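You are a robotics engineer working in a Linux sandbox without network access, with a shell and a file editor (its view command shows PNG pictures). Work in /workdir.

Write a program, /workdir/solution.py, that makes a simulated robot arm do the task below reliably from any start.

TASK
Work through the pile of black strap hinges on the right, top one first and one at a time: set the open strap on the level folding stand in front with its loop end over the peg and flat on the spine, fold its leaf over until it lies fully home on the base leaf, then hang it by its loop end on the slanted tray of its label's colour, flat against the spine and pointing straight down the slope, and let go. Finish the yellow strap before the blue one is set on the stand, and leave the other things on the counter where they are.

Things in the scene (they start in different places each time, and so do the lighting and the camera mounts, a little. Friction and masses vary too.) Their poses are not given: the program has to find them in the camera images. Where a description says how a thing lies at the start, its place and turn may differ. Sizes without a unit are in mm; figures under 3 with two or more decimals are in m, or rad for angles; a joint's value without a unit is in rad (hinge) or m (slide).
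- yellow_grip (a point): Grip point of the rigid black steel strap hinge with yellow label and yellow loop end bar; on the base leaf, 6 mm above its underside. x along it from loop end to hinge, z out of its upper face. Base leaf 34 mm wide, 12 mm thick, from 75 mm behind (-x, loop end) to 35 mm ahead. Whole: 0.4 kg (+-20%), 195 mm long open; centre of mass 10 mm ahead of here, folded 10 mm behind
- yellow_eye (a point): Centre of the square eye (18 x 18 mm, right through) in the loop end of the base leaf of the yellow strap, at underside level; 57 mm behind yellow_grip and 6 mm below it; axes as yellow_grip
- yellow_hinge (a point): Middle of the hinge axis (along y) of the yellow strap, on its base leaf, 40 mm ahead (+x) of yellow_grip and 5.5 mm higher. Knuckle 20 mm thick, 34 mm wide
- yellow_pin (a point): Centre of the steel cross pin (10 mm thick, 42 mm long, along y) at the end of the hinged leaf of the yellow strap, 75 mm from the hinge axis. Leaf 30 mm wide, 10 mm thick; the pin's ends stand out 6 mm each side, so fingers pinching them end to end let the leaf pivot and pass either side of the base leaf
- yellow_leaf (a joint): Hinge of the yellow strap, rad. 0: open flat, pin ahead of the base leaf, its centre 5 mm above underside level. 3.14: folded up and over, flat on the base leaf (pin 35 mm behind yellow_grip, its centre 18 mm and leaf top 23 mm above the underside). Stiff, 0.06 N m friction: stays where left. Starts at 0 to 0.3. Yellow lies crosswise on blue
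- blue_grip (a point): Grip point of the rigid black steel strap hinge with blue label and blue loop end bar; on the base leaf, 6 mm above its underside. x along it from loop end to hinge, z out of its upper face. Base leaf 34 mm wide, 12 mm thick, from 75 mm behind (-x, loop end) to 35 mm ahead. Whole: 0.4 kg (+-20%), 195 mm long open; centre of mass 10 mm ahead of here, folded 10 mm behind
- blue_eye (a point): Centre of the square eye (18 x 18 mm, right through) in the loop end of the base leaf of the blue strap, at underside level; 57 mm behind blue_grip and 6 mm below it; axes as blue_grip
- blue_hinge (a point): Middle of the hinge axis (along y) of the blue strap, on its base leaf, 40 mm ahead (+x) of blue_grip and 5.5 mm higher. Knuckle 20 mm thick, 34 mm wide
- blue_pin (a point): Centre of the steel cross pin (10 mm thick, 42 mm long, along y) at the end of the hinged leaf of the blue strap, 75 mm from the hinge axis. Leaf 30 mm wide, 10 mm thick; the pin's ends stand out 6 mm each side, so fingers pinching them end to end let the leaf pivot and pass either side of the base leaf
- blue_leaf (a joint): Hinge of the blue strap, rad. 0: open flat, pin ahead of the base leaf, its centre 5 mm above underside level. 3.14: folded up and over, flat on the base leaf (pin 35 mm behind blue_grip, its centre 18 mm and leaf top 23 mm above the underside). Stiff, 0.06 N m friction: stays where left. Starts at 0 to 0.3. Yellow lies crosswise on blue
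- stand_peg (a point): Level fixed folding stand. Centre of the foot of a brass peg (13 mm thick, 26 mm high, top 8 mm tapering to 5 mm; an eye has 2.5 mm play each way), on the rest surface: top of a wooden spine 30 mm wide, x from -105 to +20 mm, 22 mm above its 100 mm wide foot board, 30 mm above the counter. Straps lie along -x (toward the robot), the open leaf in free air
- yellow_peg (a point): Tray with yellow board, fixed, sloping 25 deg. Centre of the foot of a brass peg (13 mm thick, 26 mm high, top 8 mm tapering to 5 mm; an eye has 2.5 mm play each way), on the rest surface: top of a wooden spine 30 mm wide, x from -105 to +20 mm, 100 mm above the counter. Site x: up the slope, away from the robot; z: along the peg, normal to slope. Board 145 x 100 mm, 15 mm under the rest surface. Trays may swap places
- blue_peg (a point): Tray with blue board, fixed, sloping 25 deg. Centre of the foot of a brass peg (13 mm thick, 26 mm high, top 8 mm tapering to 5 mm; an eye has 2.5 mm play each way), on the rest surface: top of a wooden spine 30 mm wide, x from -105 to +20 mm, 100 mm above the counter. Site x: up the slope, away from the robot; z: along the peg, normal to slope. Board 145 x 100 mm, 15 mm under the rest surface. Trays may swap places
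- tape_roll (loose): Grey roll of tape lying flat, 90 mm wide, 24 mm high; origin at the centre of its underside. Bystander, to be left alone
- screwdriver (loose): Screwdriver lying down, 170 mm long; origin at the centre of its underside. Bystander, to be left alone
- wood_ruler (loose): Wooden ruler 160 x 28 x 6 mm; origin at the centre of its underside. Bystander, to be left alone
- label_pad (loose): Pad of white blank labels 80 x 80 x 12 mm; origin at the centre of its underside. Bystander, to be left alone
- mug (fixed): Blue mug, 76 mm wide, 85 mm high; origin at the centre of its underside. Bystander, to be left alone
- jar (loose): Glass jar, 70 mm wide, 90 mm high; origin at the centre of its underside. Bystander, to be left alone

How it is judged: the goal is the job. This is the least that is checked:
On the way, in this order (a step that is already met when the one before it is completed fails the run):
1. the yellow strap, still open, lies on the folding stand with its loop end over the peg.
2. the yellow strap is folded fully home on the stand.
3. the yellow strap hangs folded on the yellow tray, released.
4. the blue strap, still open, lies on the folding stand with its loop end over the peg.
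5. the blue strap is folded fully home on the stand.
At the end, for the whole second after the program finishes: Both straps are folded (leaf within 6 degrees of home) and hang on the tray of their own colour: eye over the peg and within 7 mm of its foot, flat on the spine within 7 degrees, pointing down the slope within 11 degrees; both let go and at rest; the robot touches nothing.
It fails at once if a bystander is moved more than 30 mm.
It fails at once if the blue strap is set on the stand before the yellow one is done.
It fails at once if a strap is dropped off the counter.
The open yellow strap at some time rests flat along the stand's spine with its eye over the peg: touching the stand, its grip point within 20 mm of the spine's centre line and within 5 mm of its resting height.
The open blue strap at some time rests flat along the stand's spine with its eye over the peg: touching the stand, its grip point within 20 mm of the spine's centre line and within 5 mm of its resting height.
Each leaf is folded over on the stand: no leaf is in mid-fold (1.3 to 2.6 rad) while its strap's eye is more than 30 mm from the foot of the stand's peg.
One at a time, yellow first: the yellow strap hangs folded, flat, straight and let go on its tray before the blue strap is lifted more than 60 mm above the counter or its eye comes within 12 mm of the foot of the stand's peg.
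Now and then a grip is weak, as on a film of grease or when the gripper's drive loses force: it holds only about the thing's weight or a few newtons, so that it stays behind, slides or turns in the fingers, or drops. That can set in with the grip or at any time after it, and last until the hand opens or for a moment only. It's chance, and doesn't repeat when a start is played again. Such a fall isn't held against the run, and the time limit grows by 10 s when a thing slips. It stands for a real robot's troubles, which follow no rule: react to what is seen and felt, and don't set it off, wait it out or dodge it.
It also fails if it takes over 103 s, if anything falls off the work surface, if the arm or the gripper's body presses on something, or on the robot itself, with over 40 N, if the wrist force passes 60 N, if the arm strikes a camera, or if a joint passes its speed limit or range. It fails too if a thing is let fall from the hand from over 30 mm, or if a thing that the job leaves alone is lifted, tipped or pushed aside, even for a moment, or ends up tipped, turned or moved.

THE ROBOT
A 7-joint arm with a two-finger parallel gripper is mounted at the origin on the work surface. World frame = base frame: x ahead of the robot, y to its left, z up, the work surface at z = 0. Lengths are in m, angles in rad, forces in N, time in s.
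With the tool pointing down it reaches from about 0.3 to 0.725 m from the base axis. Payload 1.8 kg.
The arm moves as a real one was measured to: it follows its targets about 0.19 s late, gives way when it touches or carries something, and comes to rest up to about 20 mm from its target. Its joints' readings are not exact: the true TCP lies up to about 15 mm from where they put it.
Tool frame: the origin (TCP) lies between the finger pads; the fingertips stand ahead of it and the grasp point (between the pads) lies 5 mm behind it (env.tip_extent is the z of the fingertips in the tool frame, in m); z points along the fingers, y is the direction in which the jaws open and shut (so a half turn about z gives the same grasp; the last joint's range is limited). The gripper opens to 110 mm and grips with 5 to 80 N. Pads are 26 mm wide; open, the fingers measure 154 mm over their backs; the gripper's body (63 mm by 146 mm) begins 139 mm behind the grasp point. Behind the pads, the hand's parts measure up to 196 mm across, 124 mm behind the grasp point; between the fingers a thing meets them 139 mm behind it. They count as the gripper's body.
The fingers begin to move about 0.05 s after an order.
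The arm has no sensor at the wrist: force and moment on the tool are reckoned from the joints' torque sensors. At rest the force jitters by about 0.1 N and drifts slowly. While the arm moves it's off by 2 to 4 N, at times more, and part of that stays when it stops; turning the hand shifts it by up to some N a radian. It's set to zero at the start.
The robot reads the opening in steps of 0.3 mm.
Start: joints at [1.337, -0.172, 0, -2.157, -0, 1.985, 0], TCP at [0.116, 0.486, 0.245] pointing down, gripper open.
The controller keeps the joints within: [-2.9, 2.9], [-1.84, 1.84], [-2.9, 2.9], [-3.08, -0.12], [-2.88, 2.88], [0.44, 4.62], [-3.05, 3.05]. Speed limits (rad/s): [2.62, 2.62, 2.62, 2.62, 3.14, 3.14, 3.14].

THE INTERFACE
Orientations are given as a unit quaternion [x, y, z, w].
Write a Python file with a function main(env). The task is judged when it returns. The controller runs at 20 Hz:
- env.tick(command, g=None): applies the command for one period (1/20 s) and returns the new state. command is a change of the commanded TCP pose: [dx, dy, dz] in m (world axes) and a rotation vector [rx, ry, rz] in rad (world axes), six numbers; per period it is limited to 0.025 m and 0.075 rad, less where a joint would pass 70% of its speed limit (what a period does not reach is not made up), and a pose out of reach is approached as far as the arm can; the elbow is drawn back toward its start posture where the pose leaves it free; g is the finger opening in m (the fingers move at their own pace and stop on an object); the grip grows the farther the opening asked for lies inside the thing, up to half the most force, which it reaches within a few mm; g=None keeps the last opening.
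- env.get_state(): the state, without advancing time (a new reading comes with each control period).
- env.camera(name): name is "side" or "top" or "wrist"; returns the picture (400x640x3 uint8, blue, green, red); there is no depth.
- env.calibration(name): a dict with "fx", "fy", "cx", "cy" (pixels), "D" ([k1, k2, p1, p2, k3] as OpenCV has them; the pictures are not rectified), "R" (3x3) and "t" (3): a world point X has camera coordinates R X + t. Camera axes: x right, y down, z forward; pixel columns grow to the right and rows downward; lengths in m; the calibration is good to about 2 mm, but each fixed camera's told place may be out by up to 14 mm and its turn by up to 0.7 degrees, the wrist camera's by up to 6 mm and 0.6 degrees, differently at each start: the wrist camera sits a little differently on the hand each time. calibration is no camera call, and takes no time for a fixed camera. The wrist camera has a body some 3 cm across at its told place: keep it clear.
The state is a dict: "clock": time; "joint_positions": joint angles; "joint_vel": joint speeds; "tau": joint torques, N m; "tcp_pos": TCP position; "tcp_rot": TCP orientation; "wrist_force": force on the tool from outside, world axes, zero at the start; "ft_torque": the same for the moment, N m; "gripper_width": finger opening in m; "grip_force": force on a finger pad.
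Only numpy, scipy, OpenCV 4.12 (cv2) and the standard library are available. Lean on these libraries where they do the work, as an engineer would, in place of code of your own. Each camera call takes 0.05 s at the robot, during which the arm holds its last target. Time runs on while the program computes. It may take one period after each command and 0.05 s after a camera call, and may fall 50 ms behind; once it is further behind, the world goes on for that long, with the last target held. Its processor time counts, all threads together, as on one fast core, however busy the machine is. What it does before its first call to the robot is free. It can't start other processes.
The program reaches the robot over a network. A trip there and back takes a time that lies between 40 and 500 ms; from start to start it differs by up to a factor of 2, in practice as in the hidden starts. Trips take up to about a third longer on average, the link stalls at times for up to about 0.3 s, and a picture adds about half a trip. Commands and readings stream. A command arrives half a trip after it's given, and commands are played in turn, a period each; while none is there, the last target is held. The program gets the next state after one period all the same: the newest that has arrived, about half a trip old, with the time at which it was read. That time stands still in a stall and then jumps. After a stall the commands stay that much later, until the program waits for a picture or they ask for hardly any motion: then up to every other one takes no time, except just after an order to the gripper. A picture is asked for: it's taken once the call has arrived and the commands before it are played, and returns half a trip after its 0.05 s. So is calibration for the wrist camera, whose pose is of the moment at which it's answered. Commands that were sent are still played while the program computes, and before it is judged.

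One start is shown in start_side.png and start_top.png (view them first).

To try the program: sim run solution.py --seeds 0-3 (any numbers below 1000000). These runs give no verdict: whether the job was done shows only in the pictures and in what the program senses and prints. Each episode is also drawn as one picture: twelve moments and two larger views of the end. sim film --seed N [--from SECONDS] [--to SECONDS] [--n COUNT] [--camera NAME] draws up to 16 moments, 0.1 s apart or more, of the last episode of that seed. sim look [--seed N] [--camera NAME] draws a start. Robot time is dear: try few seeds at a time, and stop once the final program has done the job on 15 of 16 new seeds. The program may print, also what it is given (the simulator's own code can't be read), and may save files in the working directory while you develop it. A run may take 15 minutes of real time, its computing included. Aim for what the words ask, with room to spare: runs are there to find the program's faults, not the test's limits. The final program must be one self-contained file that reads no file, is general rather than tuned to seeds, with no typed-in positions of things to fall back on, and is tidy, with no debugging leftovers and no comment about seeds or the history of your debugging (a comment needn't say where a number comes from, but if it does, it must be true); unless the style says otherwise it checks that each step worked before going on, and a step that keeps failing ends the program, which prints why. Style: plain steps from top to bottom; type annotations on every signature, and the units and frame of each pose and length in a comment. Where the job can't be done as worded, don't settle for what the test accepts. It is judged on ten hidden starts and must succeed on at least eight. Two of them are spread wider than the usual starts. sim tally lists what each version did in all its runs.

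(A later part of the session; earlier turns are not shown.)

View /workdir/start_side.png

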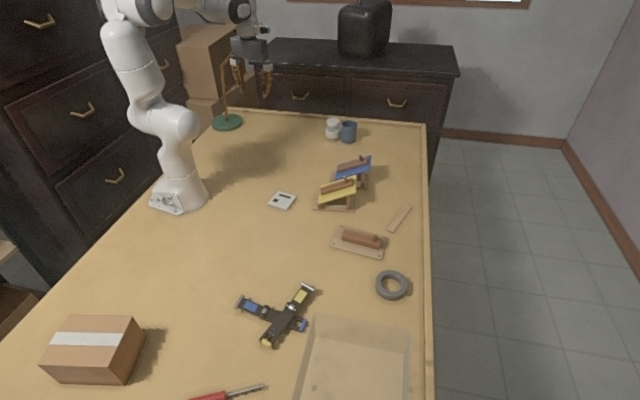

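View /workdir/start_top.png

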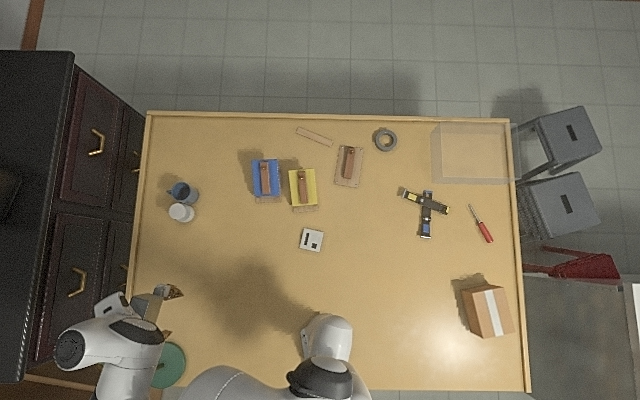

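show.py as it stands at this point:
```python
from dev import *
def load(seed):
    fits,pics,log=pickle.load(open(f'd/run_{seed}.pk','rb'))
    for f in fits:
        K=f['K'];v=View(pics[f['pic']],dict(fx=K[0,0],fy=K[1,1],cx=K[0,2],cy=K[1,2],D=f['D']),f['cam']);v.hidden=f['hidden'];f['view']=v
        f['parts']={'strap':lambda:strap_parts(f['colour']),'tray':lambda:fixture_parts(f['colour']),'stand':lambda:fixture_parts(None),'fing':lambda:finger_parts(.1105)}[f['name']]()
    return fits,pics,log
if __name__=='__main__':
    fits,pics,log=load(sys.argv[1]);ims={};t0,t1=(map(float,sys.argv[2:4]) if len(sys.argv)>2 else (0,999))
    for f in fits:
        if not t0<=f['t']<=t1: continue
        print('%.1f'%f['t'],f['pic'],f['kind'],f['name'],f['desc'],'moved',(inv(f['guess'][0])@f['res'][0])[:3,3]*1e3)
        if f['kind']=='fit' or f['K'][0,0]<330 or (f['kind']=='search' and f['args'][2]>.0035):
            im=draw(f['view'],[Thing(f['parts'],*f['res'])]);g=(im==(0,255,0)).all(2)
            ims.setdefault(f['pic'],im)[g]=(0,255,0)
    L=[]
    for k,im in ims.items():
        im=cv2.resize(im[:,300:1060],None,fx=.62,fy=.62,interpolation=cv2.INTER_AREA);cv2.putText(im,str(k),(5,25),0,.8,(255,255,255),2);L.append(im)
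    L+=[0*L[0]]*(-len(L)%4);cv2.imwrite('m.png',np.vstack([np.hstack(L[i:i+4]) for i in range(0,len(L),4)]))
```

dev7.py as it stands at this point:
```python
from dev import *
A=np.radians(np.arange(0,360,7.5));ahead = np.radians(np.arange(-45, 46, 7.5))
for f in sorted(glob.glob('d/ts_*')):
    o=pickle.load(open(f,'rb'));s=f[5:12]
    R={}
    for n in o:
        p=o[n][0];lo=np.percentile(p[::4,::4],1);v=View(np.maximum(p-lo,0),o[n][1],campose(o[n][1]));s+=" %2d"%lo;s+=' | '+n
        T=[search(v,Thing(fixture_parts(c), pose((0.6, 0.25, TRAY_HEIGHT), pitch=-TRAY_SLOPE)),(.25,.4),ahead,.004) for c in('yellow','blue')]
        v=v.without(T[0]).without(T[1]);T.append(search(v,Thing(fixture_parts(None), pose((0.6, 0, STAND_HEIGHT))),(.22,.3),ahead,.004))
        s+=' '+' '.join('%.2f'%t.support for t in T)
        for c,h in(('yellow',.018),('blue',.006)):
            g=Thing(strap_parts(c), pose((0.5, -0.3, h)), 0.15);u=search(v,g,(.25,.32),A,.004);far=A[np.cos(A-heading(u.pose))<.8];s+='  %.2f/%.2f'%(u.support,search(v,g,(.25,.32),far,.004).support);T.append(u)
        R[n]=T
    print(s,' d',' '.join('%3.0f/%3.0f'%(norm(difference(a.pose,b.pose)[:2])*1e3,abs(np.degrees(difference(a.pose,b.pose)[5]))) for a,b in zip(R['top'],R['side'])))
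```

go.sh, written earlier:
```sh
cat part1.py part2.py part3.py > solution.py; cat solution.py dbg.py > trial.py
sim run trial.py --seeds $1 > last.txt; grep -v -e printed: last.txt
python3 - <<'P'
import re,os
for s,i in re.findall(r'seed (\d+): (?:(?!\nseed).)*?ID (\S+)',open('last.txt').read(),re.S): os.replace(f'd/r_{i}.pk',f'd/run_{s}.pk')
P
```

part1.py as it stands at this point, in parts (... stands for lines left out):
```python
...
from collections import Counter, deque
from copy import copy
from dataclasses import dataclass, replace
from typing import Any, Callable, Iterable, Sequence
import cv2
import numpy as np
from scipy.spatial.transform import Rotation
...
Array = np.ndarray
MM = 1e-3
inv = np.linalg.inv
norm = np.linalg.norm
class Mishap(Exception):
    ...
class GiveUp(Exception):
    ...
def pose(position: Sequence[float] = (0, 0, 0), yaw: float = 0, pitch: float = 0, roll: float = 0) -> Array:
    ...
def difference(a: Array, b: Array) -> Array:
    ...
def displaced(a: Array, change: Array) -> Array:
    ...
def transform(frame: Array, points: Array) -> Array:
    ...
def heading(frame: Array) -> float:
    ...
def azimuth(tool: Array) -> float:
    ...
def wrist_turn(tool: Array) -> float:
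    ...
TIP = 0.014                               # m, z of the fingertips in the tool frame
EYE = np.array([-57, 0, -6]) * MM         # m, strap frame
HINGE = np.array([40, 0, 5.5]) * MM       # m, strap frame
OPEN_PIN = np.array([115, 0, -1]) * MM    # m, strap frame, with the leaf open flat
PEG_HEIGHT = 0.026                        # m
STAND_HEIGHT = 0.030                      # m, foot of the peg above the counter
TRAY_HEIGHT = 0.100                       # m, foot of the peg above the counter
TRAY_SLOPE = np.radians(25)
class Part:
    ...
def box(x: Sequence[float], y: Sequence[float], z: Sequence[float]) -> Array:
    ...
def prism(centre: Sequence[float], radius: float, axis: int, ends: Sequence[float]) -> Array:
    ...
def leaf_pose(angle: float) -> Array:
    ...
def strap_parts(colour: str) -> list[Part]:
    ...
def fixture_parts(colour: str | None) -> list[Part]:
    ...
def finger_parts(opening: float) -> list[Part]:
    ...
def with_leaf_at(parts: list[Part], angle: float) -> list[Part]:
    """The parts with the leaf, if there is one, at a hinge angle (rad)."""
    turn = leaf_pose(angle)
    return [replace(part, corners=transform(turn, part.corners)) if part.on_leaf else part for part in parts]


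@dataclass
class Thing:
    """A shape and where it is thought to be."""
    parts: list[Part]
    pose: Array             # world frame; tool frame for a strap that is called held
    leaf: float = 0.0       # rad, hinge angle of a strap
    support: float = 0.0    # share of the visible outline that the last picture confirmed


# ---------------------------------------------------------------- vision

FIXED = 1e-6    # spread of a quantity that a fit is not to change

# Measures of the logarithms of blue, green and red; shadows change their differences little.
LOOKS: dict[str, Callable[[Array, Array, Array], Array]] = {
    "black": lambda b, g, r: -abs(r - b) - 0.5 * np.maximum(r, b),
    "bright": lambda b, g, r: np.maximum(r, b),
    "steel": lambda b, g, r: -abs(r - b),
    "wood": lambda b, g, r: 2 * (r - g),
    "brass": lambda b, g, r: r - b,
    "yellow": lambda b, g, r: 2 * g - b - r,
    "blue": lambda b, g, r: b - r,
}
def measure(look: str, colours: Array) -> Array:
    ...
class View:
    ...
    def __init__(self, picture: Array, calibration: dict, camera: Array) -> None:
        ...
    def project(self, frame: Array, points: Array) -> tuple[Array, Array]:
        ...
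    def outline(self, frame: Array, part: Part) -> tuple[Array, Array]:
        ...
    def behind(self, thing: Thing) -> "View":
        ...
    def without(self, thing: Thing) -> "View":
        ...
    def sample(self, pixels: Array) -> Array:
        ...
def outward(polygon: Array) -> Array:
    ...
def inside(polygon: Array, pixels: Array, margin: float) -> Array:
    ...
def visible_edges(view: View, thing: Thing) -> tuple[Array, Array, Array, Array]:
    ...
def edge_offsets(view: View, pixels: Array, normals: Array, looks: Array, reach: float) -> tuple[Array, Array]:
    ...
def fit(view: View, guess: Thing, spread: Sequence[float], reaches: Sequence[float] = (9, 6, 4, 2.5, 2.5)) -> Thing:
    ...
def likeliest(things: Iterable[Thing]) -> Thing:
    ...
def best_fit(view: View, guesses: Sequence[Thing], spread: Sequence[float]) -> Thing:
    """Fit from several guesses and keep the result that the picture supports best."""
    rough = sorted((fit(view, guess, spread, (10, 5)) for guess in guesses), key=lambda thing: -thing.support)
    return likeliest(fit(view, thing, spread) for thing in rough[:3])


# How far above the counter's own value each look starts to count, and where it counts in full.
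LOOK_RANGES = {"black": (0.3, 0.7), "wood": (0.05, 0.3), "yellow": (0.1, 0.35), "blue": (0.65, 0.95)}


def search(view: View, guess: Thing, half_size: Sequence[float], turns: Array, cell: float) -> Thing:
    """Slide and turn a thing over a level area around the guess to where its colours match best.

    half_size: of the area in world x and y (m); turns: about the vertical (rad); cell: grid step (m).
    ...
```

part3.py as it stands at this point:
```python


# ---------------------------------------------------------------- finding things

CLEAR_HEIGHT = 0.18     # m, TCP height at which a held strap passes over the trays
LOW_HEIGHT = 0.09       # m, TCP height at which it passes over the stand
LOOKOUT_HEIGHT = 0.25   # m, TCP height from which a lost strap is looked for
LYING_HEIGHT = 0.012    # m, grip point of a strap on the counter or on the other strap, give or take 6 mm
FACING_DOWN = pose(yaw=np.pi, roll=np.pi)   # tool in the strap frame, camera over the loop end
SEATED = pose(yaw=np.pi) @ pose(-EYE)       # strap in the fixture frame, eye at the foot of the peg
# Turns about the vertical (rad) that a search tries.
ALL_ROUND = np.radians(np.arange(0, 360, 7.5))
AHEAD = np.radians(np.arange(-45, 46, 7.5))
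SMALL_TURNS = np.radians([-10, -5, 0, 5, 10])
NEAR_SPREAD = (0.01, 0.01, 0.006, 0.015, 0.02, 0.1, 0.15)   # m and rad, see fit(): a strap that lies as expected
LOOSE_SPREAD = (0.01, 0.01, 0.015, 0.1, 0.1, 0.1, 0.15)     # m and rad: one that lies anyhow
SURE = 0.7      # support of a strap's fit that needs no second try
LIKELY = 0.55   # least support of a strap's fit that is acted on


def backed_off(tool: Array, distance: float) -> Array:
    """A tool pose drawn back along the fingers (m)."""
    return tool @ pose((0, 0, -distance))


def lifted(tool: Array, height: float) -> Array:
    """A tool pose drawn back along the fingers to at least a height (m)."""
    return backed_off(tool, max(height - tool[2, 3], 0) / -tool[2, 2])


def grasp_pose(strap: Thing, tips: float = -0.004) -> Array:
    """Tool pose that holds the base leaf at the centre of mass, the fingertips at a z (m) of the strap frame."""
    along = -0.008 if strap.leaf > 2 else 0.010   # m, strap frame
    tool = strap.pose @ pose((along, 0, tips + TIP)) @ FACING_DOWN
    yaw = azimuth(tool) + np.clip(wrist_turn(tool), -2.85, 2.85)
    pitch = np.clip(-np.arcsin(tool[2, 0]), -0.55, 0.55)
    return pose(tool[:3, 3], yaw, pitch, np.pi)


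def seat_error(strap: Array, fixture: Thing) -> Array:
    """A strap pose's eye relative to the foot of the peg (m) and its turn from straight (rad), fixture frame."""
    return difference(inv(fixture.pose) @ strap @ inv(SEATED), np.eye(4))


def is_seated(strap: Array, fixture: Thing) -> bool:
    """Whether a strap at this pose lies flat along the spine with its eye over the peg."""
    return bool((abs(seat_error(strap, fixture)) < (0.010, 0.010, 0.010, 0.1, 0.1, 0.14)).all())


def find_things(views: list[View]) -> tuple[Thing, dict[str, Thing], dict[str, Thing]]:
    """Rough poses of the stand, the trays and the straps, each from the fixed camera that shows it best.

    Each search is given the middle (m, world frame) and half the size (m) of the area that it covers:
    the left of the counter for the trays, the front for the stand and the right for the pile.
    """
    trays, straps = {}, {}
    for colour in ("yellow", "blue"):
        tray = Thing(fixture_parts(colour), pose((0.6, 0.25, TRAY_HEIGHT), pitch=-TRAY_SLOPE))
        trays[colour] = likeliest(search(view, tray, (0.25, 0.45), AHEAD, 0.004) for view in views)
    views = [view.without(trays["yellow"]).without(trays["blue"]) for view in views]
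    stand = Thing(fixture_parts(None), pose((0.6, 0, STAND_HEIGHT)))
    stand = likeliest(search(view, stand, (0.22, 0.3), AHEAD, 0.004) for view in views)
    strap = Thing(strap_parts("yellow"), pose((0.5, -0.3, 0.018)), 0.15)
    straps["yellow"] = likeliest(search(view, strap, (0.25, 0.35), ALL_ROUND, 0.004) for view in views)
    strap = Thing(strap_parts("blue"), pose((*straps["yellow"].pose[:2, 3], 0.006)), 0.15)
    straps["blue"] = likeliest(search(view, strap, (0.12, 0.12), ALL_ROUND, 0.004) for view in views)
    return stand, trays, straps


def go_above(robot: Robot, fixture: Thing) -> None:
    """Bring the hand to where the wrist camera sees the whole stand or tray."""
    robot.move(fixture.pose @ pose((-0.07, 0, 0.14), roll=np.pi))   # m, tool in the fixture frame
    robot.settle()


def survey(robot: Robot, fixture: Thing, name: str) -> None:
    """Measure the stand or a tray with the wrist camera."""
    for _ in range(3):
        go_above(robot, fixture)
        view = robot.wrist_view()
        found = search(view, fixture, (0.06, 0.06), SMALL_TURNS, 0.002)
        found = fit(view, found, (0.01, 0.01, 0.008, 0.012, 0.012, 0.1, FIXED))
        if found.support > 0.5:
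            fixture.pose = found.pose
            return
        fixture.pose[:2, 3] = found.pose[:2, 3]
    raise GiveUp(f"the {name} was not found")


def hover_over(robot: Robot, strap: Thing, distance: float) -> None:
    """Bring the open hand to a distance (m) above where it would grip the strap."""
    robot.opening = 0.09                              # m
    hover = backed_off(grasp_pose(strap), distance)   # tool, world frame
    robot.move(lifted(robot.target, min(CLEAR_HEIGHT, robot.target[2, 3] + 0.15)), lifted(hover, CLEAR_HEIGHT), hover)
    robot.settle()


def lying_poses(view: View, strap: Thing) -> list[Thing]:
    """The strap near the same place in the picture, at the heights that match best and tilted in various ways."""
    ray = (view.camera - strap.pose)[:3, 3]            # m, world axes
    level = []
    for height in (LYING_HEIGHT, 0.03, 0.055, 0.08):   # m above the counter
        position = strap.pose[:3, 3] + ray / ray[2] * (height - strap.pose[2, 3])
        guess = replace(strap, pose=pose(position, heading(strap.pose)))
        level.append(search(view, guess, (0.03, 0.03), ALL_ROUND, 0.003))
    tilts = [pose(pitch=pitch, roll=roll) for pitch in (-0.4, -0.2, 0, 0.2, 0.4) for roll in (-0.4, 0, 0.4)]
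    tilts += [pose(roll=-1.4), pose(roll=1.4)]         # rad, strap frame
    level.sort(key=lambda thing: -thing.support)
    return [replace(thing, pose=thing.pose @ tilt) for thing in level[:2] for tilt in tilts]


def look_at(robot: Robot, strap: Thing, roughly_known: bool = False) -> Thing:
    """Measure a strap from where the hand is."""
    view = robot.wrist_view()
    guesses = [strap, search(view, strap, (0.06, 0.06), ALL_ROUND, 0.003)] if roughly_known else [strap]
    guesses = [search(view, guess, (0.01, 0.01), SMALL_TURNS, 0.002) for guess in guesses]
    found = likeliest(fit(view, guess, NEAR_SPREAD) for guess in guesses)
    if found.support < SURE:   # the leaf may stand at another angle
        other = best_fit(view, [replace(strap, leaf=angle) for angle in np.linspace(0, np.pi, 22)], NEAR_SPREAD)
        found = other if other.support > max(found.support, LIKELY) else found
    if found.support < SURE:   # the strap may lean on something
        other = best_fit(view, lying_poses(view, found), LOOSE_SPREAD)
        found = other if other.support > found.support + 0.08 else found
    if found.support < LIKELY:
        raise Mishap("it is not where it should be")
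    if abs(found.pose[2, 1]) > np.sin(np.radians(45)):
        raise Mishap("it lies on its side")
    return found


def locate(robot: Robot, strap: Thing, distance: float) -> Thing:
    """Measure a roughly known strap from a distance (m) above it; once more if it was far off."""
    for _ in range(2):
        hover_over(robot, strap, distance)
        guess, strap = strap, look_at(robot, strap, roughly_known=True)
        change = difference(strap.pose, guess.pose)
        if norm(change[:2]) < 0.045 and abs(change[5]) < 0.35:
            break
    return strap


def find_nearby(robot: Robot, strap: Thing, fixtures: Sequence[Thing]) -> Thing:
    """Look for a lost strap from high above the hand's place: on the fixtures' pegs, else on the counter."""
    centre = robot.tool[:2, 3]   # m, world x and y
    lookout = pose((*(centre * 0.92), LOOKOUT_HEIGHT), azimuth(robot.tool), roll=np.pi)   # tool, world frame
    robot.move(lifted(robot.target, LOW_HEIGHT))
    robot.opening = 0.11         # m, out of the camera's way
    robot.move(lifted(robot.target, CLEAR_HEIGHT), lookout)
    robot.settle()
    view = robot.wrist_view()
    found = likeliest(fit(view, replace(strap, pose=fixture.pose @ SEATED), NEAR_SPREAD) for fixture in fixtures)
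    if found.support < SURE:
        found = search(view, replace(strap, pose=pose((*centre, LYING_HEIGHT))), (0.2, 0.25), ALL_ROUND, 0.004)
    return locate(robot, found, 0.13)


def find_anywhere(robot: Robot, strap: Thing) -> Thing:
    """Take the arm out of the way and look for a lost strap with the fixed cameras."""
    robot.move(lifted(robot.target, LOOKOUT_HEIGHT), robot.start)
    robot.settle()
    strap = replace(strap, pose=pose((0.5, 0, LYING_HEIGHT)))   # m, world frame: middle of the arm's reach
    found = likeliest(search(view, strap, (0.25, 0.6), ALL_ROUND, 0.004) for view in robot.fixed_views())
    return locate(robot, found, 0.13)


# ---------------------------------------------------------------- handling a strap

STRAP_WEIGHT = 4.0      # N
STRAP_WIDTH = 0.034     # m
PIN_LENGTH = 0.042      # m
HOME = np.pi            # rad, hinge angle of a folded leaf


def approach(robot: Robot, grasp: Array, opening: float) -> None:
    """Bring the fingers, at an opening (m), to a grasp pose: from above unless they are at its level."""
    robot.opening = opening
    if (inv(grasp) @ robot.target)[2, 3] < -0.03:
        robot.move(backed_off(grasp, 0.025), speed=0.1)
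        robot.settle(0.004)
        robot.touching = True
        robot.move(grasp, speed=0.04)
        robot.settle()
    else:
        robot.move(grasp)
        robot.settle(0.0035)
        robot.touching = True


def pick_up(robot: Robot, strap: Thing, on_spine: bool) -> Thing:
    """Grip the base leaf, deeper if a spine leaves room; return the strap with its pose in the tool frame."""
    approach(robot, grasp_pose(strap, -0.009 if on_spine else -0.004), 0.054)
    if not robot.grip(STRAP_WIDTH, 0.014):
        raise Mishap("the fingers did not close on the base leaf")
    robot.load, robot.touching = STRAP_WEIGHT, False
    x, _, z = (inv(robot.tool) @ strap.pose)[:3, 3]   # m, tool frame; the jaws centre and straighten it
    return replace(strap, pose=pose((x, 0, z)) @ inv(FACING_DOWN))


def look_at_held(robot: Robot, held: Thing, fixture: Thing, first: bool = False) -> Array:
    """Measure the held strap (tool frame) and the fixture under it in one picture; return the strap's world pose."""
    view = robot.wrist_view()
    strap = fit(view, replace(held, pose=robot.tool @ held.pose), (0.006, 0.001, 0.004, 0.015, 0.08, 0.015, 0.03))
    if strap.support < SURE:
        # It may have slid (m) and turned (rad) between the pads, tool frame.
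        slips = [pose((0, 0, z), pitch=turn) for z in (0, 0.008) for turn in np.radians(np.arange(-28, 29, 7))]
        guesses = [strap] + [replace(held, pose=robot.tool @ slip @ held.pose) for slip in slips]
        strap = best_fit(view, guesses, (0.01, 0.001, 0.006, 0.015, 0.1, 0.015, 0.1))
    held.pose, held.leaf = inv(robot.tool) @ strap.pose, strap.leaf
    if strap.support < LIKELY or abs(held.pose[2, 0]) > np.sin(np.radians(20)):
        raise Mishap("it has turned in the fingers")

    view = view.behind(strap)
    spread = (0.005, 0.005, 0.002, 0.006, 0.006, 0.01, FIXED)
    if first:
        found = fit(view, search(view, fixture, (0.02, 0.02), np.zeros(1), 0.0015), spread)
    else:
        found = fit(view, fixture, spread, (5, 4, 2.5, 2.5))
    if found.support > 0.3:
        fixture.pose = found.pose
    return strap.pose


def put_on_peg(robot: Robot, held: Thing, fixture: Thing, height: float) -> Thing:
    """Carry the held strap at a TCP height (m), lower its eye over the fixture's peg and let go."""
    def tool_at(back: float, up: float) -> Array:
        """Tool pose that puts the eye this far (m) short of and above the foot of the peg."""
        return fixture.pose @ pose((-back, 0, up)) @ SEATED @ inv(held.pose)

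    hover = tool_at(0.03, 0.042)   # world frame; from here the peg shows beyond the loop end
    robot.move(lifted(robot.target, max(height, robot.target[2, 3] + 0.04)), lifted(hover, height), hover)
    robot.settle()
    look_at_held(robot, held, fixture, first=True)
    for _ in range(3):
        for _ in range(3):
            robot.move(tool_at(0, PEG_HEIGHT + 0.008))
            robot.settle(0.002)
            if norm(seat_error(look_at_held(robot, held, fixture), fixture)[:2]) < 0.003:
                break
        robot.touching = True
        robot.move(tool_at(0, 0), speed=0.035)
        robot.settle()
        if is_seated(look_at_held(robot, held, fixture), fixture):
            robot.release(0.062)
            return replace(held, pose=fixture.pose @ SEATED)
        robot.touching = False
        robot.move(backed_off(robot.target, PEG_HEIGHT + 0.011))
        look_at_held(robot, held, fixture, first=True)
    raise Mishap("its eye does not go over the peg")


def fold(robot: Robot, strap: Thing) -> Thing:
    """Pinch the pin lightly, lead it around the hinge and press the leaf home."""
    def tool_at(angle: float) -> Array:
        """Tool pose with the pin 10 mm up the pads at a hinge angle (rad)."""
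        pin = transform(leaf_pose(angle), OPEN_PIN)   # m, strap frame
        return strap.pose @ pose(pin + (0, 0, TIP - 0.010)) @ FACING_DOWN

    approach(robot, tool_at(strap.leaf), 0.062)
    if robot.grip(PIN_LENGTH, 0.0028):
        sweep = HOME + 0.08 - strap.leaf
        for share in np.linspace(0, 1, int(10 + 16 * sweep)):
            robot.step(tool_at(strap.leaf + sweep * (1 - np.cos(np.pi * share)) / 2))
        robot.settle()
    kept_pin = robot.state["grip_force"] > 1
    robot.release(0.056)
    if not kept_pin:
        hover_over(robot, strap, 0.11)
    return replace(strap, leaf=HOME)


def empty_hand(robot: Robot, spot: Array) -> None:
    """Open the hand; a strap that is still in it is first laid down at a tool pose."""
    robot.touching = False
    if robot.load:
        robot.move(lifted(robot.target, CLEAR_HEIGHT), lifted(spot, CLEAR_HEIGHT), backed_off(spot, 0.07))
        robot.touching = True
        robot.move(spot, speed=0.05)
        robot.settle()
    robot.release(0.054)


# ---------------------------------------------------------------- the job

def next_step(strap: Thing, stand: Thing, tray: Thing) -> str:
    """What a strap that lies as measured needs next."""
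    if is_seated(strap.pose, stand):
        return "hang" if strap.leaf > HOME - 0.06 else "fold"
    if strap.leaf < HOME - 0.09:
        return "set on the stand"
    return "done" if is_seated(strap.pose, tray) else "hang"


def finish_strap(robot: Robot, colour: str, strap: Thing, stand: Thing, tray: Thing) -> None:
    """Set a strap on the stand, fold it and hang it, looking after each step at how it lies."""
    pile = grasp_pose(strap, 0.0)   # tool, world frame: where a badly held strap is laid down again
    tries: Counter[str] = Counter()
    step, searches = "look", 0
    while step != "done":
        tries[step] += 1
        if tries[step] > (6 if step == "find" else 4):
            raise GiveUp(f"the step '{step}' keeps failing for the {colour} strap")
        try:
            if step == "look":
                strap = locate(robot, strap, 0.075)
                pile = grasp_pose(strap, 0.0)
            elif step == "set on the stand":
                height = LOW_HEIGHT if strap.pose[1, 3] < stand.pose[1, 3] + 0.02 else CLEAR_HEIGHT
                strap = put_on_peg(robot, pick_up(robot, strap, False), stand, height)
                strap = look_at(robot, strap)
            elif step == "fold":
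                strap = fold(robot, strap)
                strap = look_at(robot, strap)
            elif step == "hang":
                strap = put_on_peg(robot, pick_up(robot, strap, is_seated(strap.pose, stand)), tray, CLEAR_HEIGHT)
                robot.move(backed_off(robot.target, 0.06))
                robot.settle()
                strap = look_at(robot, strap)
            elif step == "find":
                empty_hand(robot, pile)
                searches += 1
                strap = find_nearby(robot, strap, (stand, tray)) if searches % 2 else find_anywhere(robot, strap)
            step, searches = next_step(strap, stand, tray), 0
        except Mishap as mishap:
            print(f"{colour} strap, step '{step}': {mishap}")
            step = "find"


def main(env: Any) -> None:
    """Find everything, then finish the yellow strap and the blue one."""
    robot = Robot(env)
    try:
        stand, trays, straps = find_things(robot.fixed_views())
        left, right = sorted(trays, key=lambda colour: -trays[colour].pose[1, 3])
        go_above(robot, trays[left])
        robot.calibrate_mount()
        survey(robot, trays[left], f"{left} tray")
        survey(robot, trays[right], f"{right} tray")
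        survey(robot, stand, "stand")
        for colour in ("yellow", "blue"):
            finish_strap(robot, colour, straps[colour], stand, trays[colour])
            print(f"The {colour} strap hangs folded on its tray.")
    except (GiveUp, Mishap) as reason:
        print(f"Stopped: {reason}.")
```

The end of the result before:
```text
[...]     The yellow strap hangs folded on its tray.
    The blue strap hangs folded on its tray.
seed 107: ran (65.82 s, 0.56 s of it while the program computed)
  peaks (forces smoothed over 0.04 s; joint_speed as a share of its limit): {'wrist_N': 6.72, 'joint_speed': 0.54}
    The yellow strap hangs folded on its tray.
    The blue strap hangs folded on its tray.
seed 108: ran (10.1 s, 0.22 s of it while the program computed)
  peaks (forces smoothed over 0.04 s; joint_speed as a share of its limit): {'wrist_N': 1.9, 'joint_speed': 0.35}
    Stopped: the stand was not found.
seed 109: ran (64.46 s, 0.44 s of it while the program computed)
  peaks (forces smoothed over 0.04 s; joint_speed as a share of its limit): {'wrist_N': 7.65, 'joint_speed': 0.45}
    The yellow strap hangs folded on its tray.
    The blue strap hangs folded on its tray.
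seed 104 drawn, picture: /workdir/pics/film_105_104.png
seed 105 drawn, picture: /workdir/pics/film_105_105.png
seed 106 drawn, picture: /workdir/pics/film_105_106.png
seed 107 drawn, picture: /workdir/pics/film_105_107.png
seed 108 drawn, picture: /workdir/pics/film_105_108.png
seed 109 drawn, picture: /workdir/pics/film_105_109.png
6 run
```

```bash
cd /workdir; bash go.sh 108; python3 show.py 108 | cut -c1-140
```

View /workdir/m.png

```text
seed 108: ran (10.11 s, 0.21 s of it while the program computed)
  peaks (forces smoothed over 0.04 s; joint_speed as a share of its limit): {'wrist_N': 2.01, 'joint_speed': 0.36}
    8.8 Stopped: the stand was not found.
    ID 1.2737
seed 108 drawn, picture: /workdir/pics/film_106_108.png
1 run
0.1 0 search tray [587.7  73.7 100. ] [ -7.5 -25.    0. ] leaf 0.00 sup 0.53 moved [ -11.1 -176.3    5.2]
0.1 1 search tray [594.9  93.5 100. ] [-15. -25.   0.] leaf 0.00 sup 0.32 moved [  -4.6 -156.5    2.2]
0.1 0 search tray [552. 318. 100.] [  0. -25.   0.] leaf 0.00 sup 0.46 moved [-43.5  68.   20.3]
0.1 1 search tray [564. 342. 100.] [  0. -25.   0.] leaf 0.00 sup 0.29 moved [-32.6  92.   15.2]
0.1 2 search stand [535.6 -57.5  30. ] [-7.5  0.   0. ] leaf 0.00 sup 0.54 moved [-64.4 -57.5   0. ]
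0.1 3 search stand [547.6 -45.5  30. ] [-7.5  0.   0. ] leaf 0.00 sup 0.71 moved [-58.5 -64.2   0. ]
0.1 2 search strap [ 552.5 -374.8   18. ] [82.5  0.   0. ] leaf 0.15 sup 0.31 moved [ 52.5 -74.8   0. ]
0.1 3 search strap [ 558.  -358.3   18. ] [75.  0.  0.] leaf 0.15 sup 0.36 moved [ 58.  -58.3   0. ]
0.1 2 search strap [ 546.5 -369.6    6. ] [157.5   0.    0. ] leaf 0.15 sup 0.42 moved [-11.5 -11.3   0. ]
0.1 3 search strap [ 550.5 -349.6    6. ] [157.5   0.    0. ] leaf 0.15 sup 0.47 moved [-7.5  8.7  0. ]
2.7 4 fit fing [-2.7 -0.8  3.3] [0.2 0.1 0. ] leaf 0.00 sup 0.63 moved [-2.7 -0.8  3.3]
3.6 5 search tray [568. 330. 100.] [  0. -25.   0.] leaf 0.00 sup 0.45 moved [14.5 12.  -6.8]
3.6 5 fit tray [566.2 330.9 103.6] [  1.1 -24.9  -0.1] leaf 0.00 sup 0.91 moved [-0.1  0.9  4. ]
5.5 6 search tray [600.   84.6 100. ] [ -2.5 -25.    0. ] leaf 0.00 sup 0.44 moved [ 9.7 12.3 -4.5]
5.5 6 fit tray [597.7  82.8 103.8] [ -3.8 -24.9   0.5] leaf 0.00 sup 0.72 moved [-0.4 -1.9  4.4]
7.0 7 search stand [541.6 -61.5  30. ] [-7.5  0.   0. ] leaf 0.00 sup 0.32 moved [-0.2  2.6  0. ]
7.0 7 fit stand [542.3 -63.7  34.3] [-9.1 -0.  -0.1] leaf 0.00 sup 0.46 moved [ 0.9 -2.   4.3]
8.0 8 search stand [540.3 -61.7  30. ] [-7.5  0.   0. ] leaf 0.00 sup 0.34 moved [-1.6  2.3  0. ]
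8.0 8 fit stand [541.6 -63.7  33.5] [-9.  -0.  -0.2] leaf 0.00 sup 0.48 moved [ 1.6 -1.8  3.5]
8.8 9 search stand [541.6 -61.7  30. ] [-7.5  0.   0. ] leaf 0.00 sup 0.34 moved [-0.2  2.5  0. ]
8.8 9 fit stand [541.5 -64.2  33.7] [-9.1 -0.  -0.2] leaf 0.00 sup 0.46 moved [ 0.2 -2.5  3.7]
```

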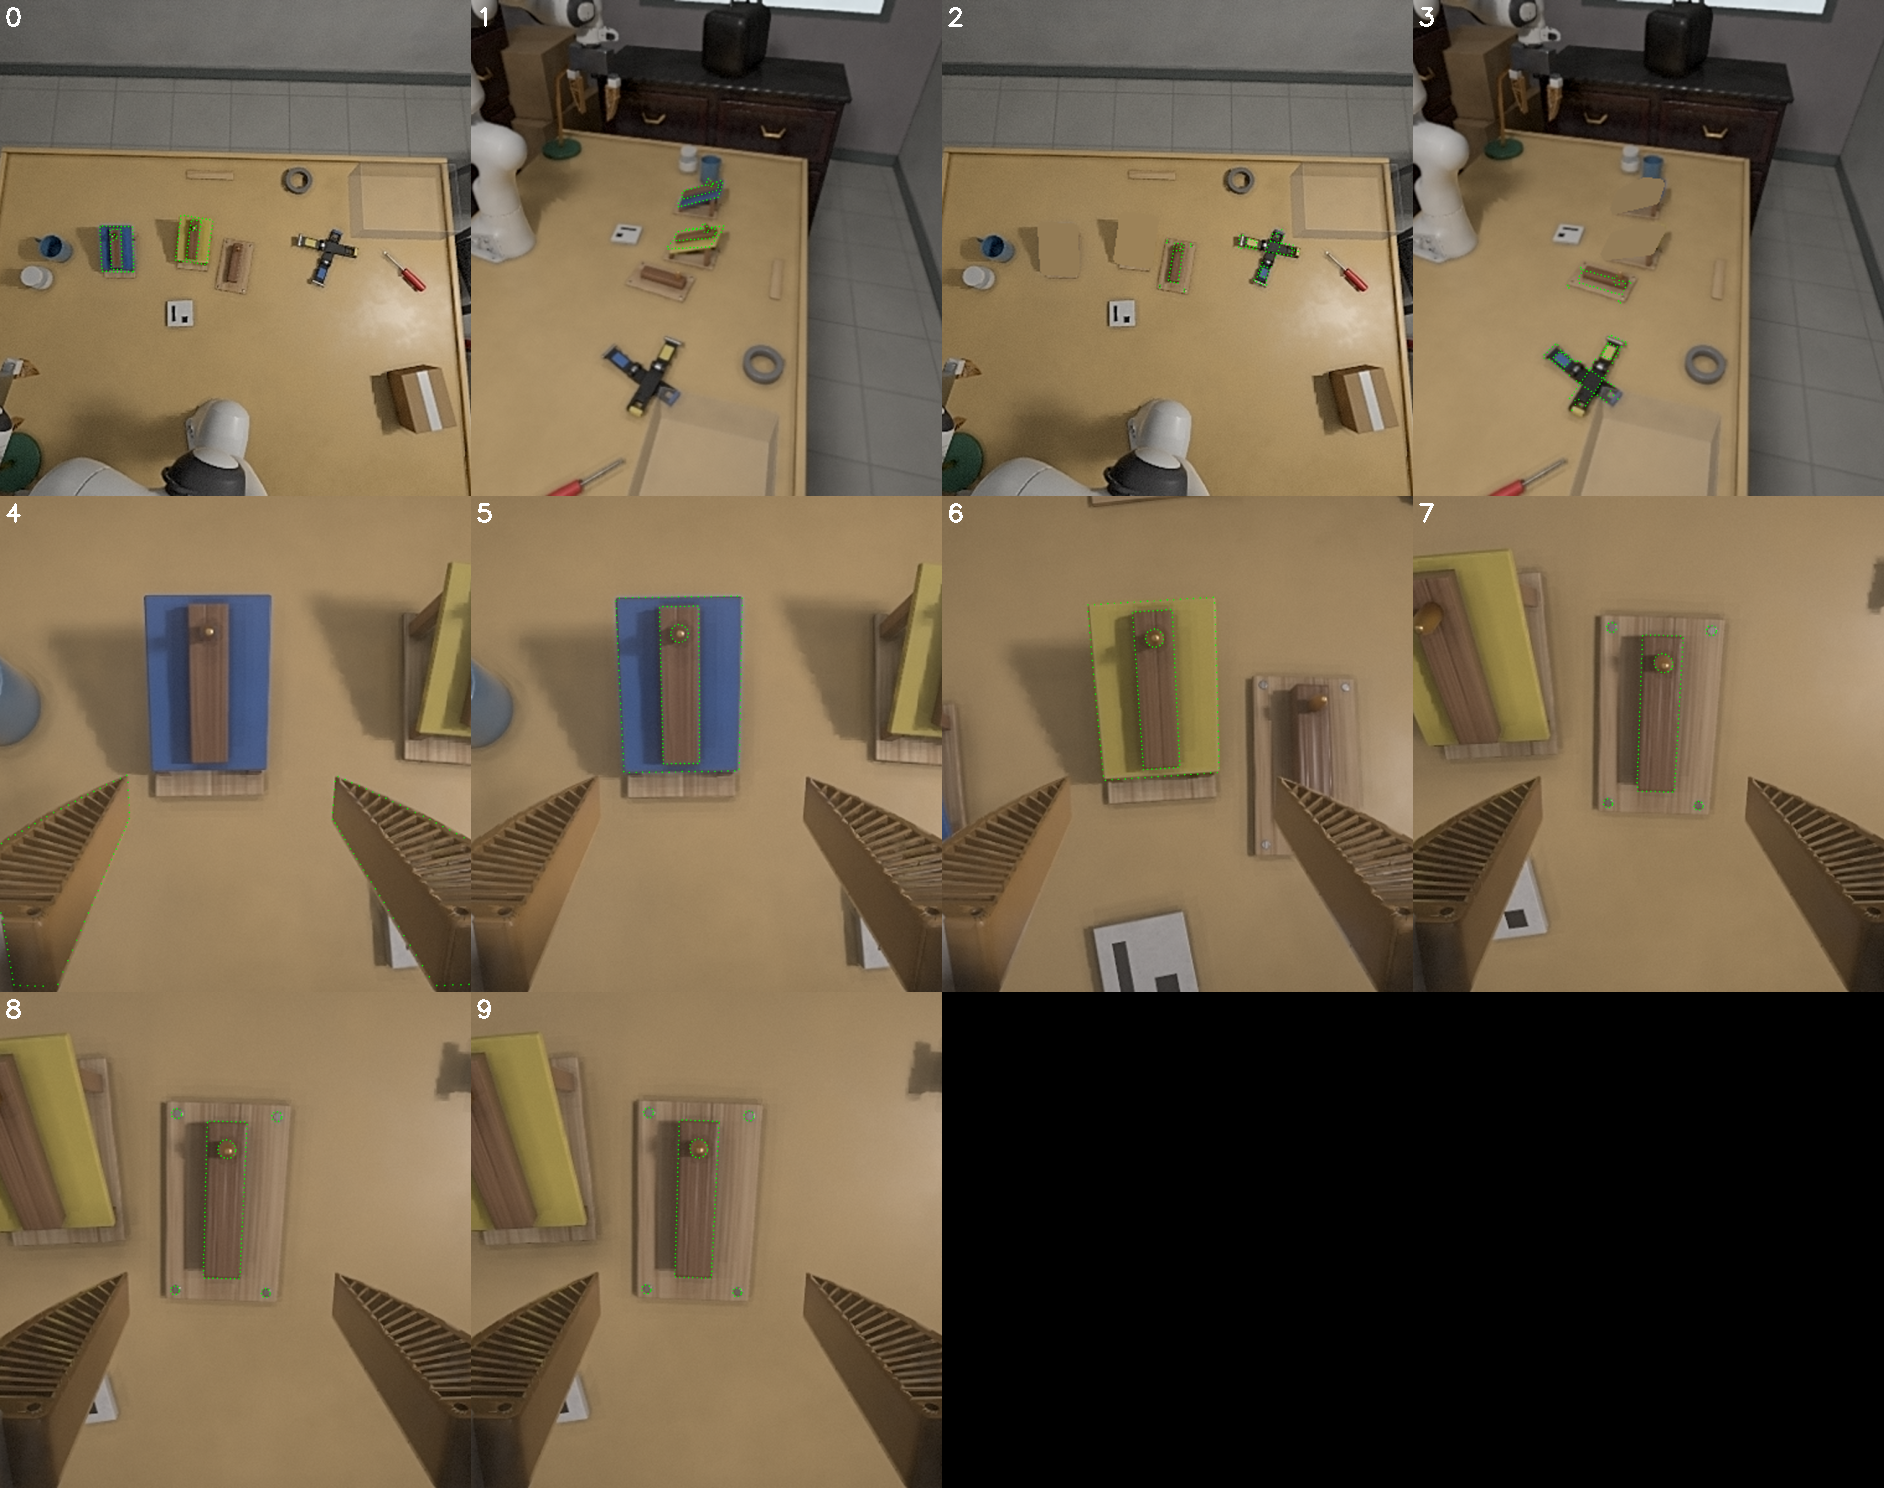

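```bash
cd /workdir; cat > dev11.py <<'E'
from show import *
import part1
from collections import defaultdict
D=[f for s in list(range(11,31))+[108] for f in [dict(x,seed=s) for x in load(s)[0]]]
N=defaultdict(list)
for f in D:
    if f['kind']=='fit' and f['seed'] not in(21,30): N[f['name'],len(f['hidden'])].append(f['res'][2])
for k in N: print(k,np.percentile(N[k],[0,5,25,50])*100)
rng=np.random.default_rng(0)
for gain in (2,3,4):
    part1.LOOKS['wood']=lambda b,g,r:gain*(r-g)
    N=defaultdict(list)
    for f in D:
        if f['kind']=='fit' and f['name'] in('stand','tray'):
            k=f['name'],len(f['hidden']);r=fit(f['view'],Thing(f['parts'],f['guess'][0]),*f['args']);N[k,'ok'].append(r.support);N[k,'shift'].append(norm((r.pose-f['res'][0])[:3,3])*10)
            if k[1]==4:
              for _ in range(6):
                a=rng.uniform(0,7);g=pose((.06*np.cos(a),.06*np.sin(a),0))@f['guess'][0];N[k,'bad'].append(fit(f['view'],Thing(f['parts'],g),*f['args']).support)
    print(gain)
    for k in N: print('  ',k,np.percentile(N[k],[0,5,50,95,100])*100)
E
OMP_NUM_THREADS=1 python3 dev11.py
```

```text
('fing', 0) [57.8 59.9 62.5 65.1]
('tray', 4) [71.8 73.4 77.  85. ]
('stand', 4) [45.7 46.4 60.7 67.7]
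('strap', 4) [ 0.  49.9 82.  87.1]
('stand', 13) [43.5 46.4 55.3 63.4]
('tray', 13) [57.2 65.1 73.4 77.6]
2
   (('tray', 4), 'ok') [71.8 73.5 85.  92.3 92.6]
   (('tray', 4), 'shift') [0. 0. 0. 0. 0.]
   (('tray', 4), 'bad') [ 0.3  1.  12.  37.6 49.8]
   (('stand', 4), 'ok') [45.7 46.5 71.4 82.4 84.9]
   (('stand', 4), 'shift') [0. 0. 0. 0. 0.]
   (('stand', 4), 'bad') [ 0.8  2.1  8.5 25.9 29.6]
   (('stand', 13), 'ok') [43.3 45.4 60.2 77.1 82.1]
   (('stand', 13), 'shift') [0. 0. 0. 0. 0.]
   (('tray', 13), 'ok') [57.2 65.1 77.6 87.6 90.4]
   (('tray', 13), 'shift') [0. 0. 0. 0. 0.]
3
   (('tray', 4), 'ok') [68.5 72.5 84.7 92.3 92.6]
   (('tray', 4), 'shift') [0.  0.  0.1 0.5 0.6]
   (('tray', 4), 'bad') [ 0.6  2.2 22.9 38.2 46.7]
   (('stand', 4), 'ok') [43.5 59.5 75.8 86.7 87.1]
   (('stand', 4), 'shift') [0.1 0.1 0.3 0.8 2.2]
   (('stand', 4), 'bad') [ 1.2  3.  14.6 28.8 32.5]
   (('stand', 13), 'ok') [43.3 45.4 61.6 79.9 82.1]
   (('stand', 13), 'shift') [0.  0.  0.  0.2 0.4]
   (('tray', 13), 'ok') [57.2 64.4 77.9 88.  90.6]
   (('tray', 13), 'shift') [0.  0.  0.  0.1 0.2]
4
   (('tray', 4), 'ok') [68.  70.7 85.1 92.3 92.7]
   (('tray', 4), 'shift') [0.  0.  0.1 0.7 0.9]
   (('tray', 4), 'bad') [ 0.5  2.6 14.  38.5 45.1]
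   (('stand', 4), 'ok') [43.9 61.  75.1 85.9 86.7]
   (('stand', 4), 'shift') [0.1 0.2 0.5 1.7 2.5]
   (('stand', 4), 'bad') [ 1.4  4.6 18.9 28.5 34.3]
   (('stand', 13), 'ok') [43.3 45.  61.6 77.1 81.6]
   (('stand', 13), 'shift') [0.  0.  0.  0.2 0.4]
   (('tray', 13), 'ok') [56.8 63.7 78.  87.8 90.3]
   (('tray', 13), 'shift') [0.  0.  0.  0.1 0.2]
```

```bash
cd /workdir; cat > dev12.py <<'E'
from show import *
import part1
D=[f for s in list(range(11,31))+[108] for f in [dict(x,seed=s) for x in load(s)[0]]]
L=[]
for f in D:
    if f['kind']=='fit' and f['name']=='stand' and len(f['hidden'])==4:
        o=[]
        for gain in (2,3):
            part1.LOOKS['wood']=lambda b,g,r:gain*(r-g);r=fit(f['view'],Thing(f['parts'],f['guess'][0]),*f['args']);o.append(r.support)
        if min(o)<.62: print(f['seed'],np.array(o)*100,desc(r));L.append(draw(f['view'],[r],3)[300:800,850:1250])
cv2.imwrite('m.png',np.hstack(L[:5]))
E
OMP_NUM_THREADS=1 python3 dev12.py
```

View /workdir/m.png

```text
13 [59.4 67.8] [551.   39.8  32.5] [-2.  -0.  -0.2] leaf 0.00 sup 0.68
15 [60.4 67. ] [580.1 -88.7  34.9] [9.6 0.2 0.1] leaf 0.00 sup 0.67
17 [60.7 43.5] [ 626.2 -111.6   34.8] [10.9 -0.   0.3] leaf 0.00 sup 0.44
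108 [46.4 62.7] [542.3 -63.7  34.5] [-9.1 -0.  -0.1] leaf 0.00 sup 0.63
108 [47.9 59.3] [541.7 -63.6  33.8] [-9.  -0.  -0.2] leaf 0.00 sup 0.59
108 [45.7 61.4] [541.6 -64.   33.9] [-9.1 -0.  -0.2] leaf 0.00 sup 0.61
```

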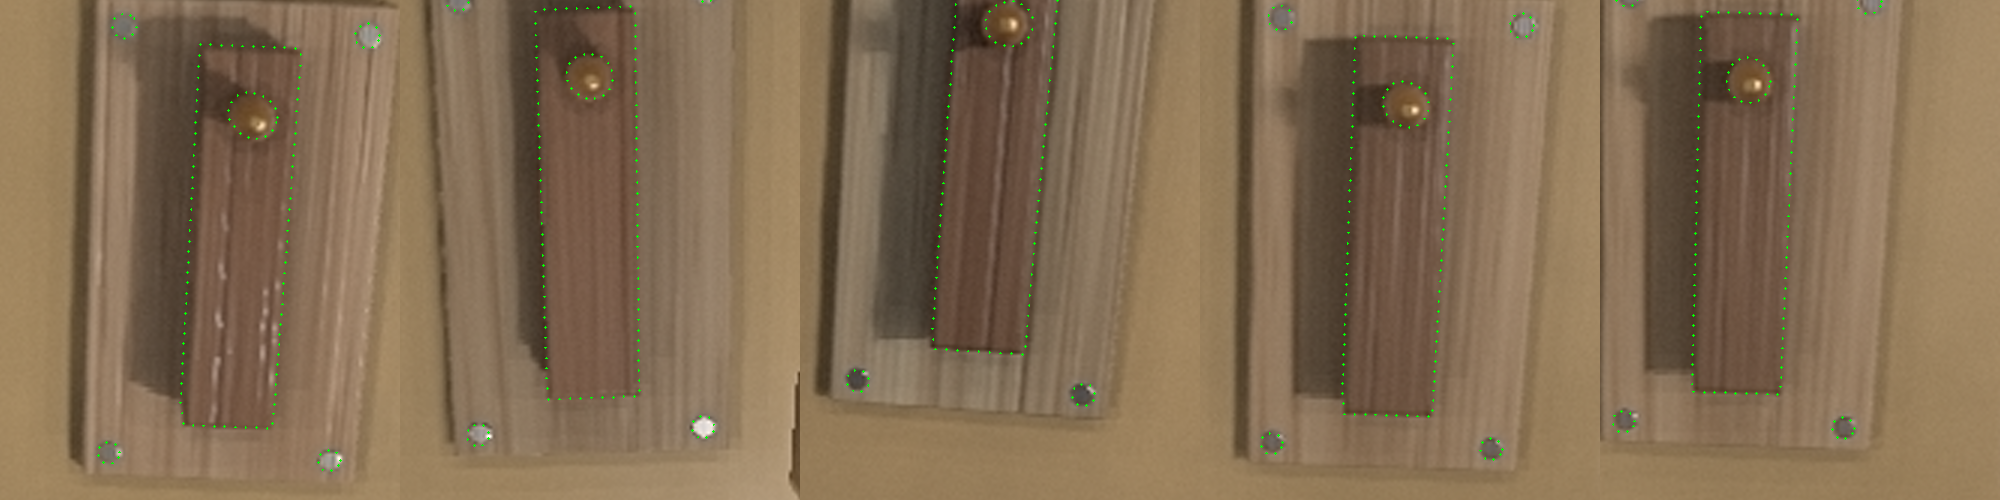

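```bash
cd /workdir; python3 - <<'E'
def sub(f,a,b):
    s=open(f).read();assert s.count(a)==1,(f,a,s.count(a));open(f,'w').write(s.replace(a,b))
f='part3.py'
sub('part1.py','2 * (r - g)','2.5 * (r - g)')
sub('part1.py','"wood": (0.05, 0.3)','"wood": (0.06, 0.35)')
sub(f,'''def go_above(robot: Robot, fixture: Thing) -> None:
    """Bring the hand to where the wrist camera sees the whole stand or tray."""
    robot.move(fixture.pose @ pose((-0.07, 0, 0.14), roll=np.pi))''','''def go_above(robot: Robot, fixture: Thing, aside: float = 0.0) -> None:
    """Bring the hand to where the wrist camera sees the whole stand or tray, some way (m) to one side."""
    robot.move(fixture.pose @ pose((-0.07, aside, 0.14), roll=np.pi))''')
sub(f,'''    for _ in range(3):
        go_above(robot, fixture)
''','''    for aside in (0, 0.035, -0.035):   # m; glare moves with the viewpoint
        go_above(robot, fixture, aside)
''')
sub(f,'found.support > 0.5:','found.support > 0.35:')
sub(f,'LIKELY = 0.55 ','LIKELY = 0.5  ')
E
bash go.sh 108 | cut -c1-120; OMP_NUM_THREADS=1 python3 dev7.py | cut -c1-150 | head -30
```

```text
seed 108: ran (61.04 s, 0.5 s of it while the program computed)
  peaks (forces smoothed over 0.04 s; joint_speed as a share of its limit): {'wrist_N': 7.93, 'joint_speed': 0.4}
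    10.3   -> set on the stand sup 0.80 leaf 0.07 [   55.4  -366.8   -19.2    -0.6     0.3 -1615.2]
    18.9   -> fold sup 0.87 leaf 0.08 [  2.1   0.6  -1.3  -2.4 -10.2   7.4]
    24.5   -> hang sup 0.85 leaf 3.14 [  1.3   0.9  -2.5  -4.8 -13.5  15.9]
    33.2   -> done sup 0.87 leaf 3.14 [-2.3 -0.7 -0.3 31.9 -7.5 -0.5]
    33.2 The yellow strap hangs folded on its tray.
    36.0   -> set on the stand sup 0.93 leaf 0.12 [ 104.4 -316.9  -30.2   -2.2   -0.8 -237.9]
    44.2   -> fold sup 0.89 leaf 0.16 [ 1.8  0.9 -1.2 -1.9 -7.3  0.2]
    49.6   -> hang sup 0.77 leaf 3.17 [ -0.9   0.9  -4.2  -2.9 -19.9  15.9]
    59.6   -> done sup 0.89 leaf 3.12 [-2.   0.1  0.7  5.1  2.6  5.2]
    59.6 The blue strap hangs folded on its tray.
    ID 1.2737
seed 108 drawn, picture: /workdir/pics/film_107_108.png
1 run
1.18933 20 | top 0.59 0.60 0.77  0.37/0.33  0.51/0.27 13 | side 0.32 0.41 0.82  0.37/0.31  0.49/0.30  d  15/  7  20/  7  16/  0   8/  0  14/  0
1.19489 17 | top 0.56 0.56 0.64  0.33/0.22  0.44/0.22 22 | side 0.36 0.25 0.61  0.33/0.30  0.34/0.21  d  18/  0  13/  7   9/  0   2/  8  13/  8
1.19516 17 | top 0.71 0.62 0.72  0.30/0.26  0.43/0.25 23 | side 0.42 0.16 0.65  0.30/0.28  0.27/0.18  d  28/  0  27/  7  14/  0   9/  0  16/  8
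1.19873 14 | top 0.61 0.57 0.75  0.33/0.33  0.48/0.24 20 | side 0.32 0.12 0.75  0.26/0.24  0.22/0.17  d   7/ 15  11/  0   4/  0   6/  0   4/  0
1.20373 21 | top 0.59 0.44 0.68  0.27/0.21  0.22/0.15 14 | side 0.23 0.45 0.71  0.37/0.31  0.46/0.23  d  25/  7  24/  8  18/  0   9/  0  13/  0
1.20618 19 | top 0.61 0.46 0.75  0.33/0.25  0.28/0.20 15 | side 0.35 0.57 0.82  0.34/0.29  0.44/0.26  d  49/  7  48/  0  40/  0  30/  8  32/  0
1.20785 16 | top 0.57 0.52 0.62  0.23/0.18  0.35/0.23 16 | side 0.37 0.44 0.71  0.36/0.29  0.43/0.23  d  34/  0  34/  0  31/  0  22/  7  29/  0
1.21129 15 | top 0.54 0.43 0.58  0.22/0.19  0.47/0.25 18 | side 0.33 0.41 0.73  0.42/0.32  0.52/0.29  d  12/  0  11/  7  17/  7  20/  0  20/  0
1.21216 11 | top 0.60 0.49 0.55  0.13/0.13  0.11/0.09 14 | side 0.25 0.43 0.78  0.38/0.31  0.45/0.24  d  41/  0  49/  7  42/  0  37/  7  36/  0
1.21338 13 | top 0.52 0.48 0.79  0.27/0.23  0.47/0.21 16 | side 0.37 0.40 0.76  0.35/0.30  0.46/0.21  d  28/  0  42/  0  38/  0  38/  0  34/  0
1.21410 10 | top 0.67 0.52 0.71  0.30/0.26  0.31/0.19 20 | side 0.26 0.32 0.61  0.26/0.21  0.23/0.18  d  18/  7   8/  8   9/  0  12/  7   9/  0
1.21662 17 | top 0.65 0.57 0.79  0.30/0.18  0.34/0.23 15 | side 0.23 0.39 0.82  0.39/0.31  0.48/0.27  d  26/ 22  27/  7  13/  7  12/  0  12/  0
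1.21679 18 | top 0.66 0.50 0.64  0.34/0.28  0.27/0.17 14 | side 0.22 0.41 0.75  0.30/0.27  0.29/0.19  d  25/  0   6/ 15  14/  8  11/  0   9/  7
1.21860 19 | top 0.44 0.36 0.42  0.28/0.22  0.28/0.21 15 | side 0.40 0.33 0.64  0.39/0.29  0.50/0.33  d  20/  7  18/  0  13/  8  20/  0  19/  8
1.22000  9 | top 0.66 0.53 0.66  0.13/0.13  0.38/0.23 21 | side 0.23 0.44 0.78  0.34/0.30  0.35/0.22  d   5/  7   6/  7   8/  0  14/180   4/  7
1.22147 20 | top 0.58 0.53 0.74  0.35/0.27  0.50/0.25 12 | side 0.32 0.40 0.77  0.38/0.29  0.46/0.27  d  21/  7  20/  0  14/  8   4/  0   8/  0
1.22470 17 | top 0.59 0.43 0.63  0.24/0.21  0.14/0.12 23 | side 0.32 0.33 0.80  0.32/0.30  0.31/0.21  d  23/  7  23/  7  18/  0  26/  8  33/  0
1.22553 13 | top 0.61 0.56 0.76  0.33/0.28  0.47/0.23 17 | side 0.28 0.41 0.78  0.37/0.31  0.46/0.25  d  33/  7  29/  7  25/  0  20/  0  12/  0
1.22970 21 | top 0.55 0.45 0.53  0.30/0.23  0.26/0.18 21 | side 0.30 0.37 0.70  0.31/0.30  0.28/0.20  d  33/ 15  28/  0  23/  0  20/  0  14/  0
1.23124  9 | top 0.56 0.56 0.65  0.32/0.22  0.43/0.25 19 | side 0.44 0.39 0.78  0.41/0.31  0.47/0.25  d   0/  7   8/  0  13/  8  15/  8  21/  8
1.23154 11 | top 0.64 0.47 0.70  0.28/0.25  0.44/0.25 27 | side 0.29 0.37 0.72  0.26/0.24  0.21/0.16  d  21/  8  14/  8  11/  0  14/  7   9/  0
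1.23639 14 | top 0.55 0.53 0.62  0.23/0.22  0.28/0.18 14 | side 0.27 0.23 0.78  0.39/0.33  0.44/0.24  d  12/  0  12/  8  20/  0  28/180  23/  0
1.23893 11 | top 0.58 0.53 0.58  0.22/0.19  0.26/0.18 16 | side 0.35 0.35 0.71  0.38/0.30  0.51/0.28  d  21/  7  32/  0  20/  0  10/  7  11/  7
1.23957  9 | top 0.61 0.52 0.72  0.12/0.10  0.05/0.05 17 | side 0.33 0.50 0.76  0.40/0.32  0.51/0.29  d  20/  8  13/  7   9/  0 311/ 75  49/180
```

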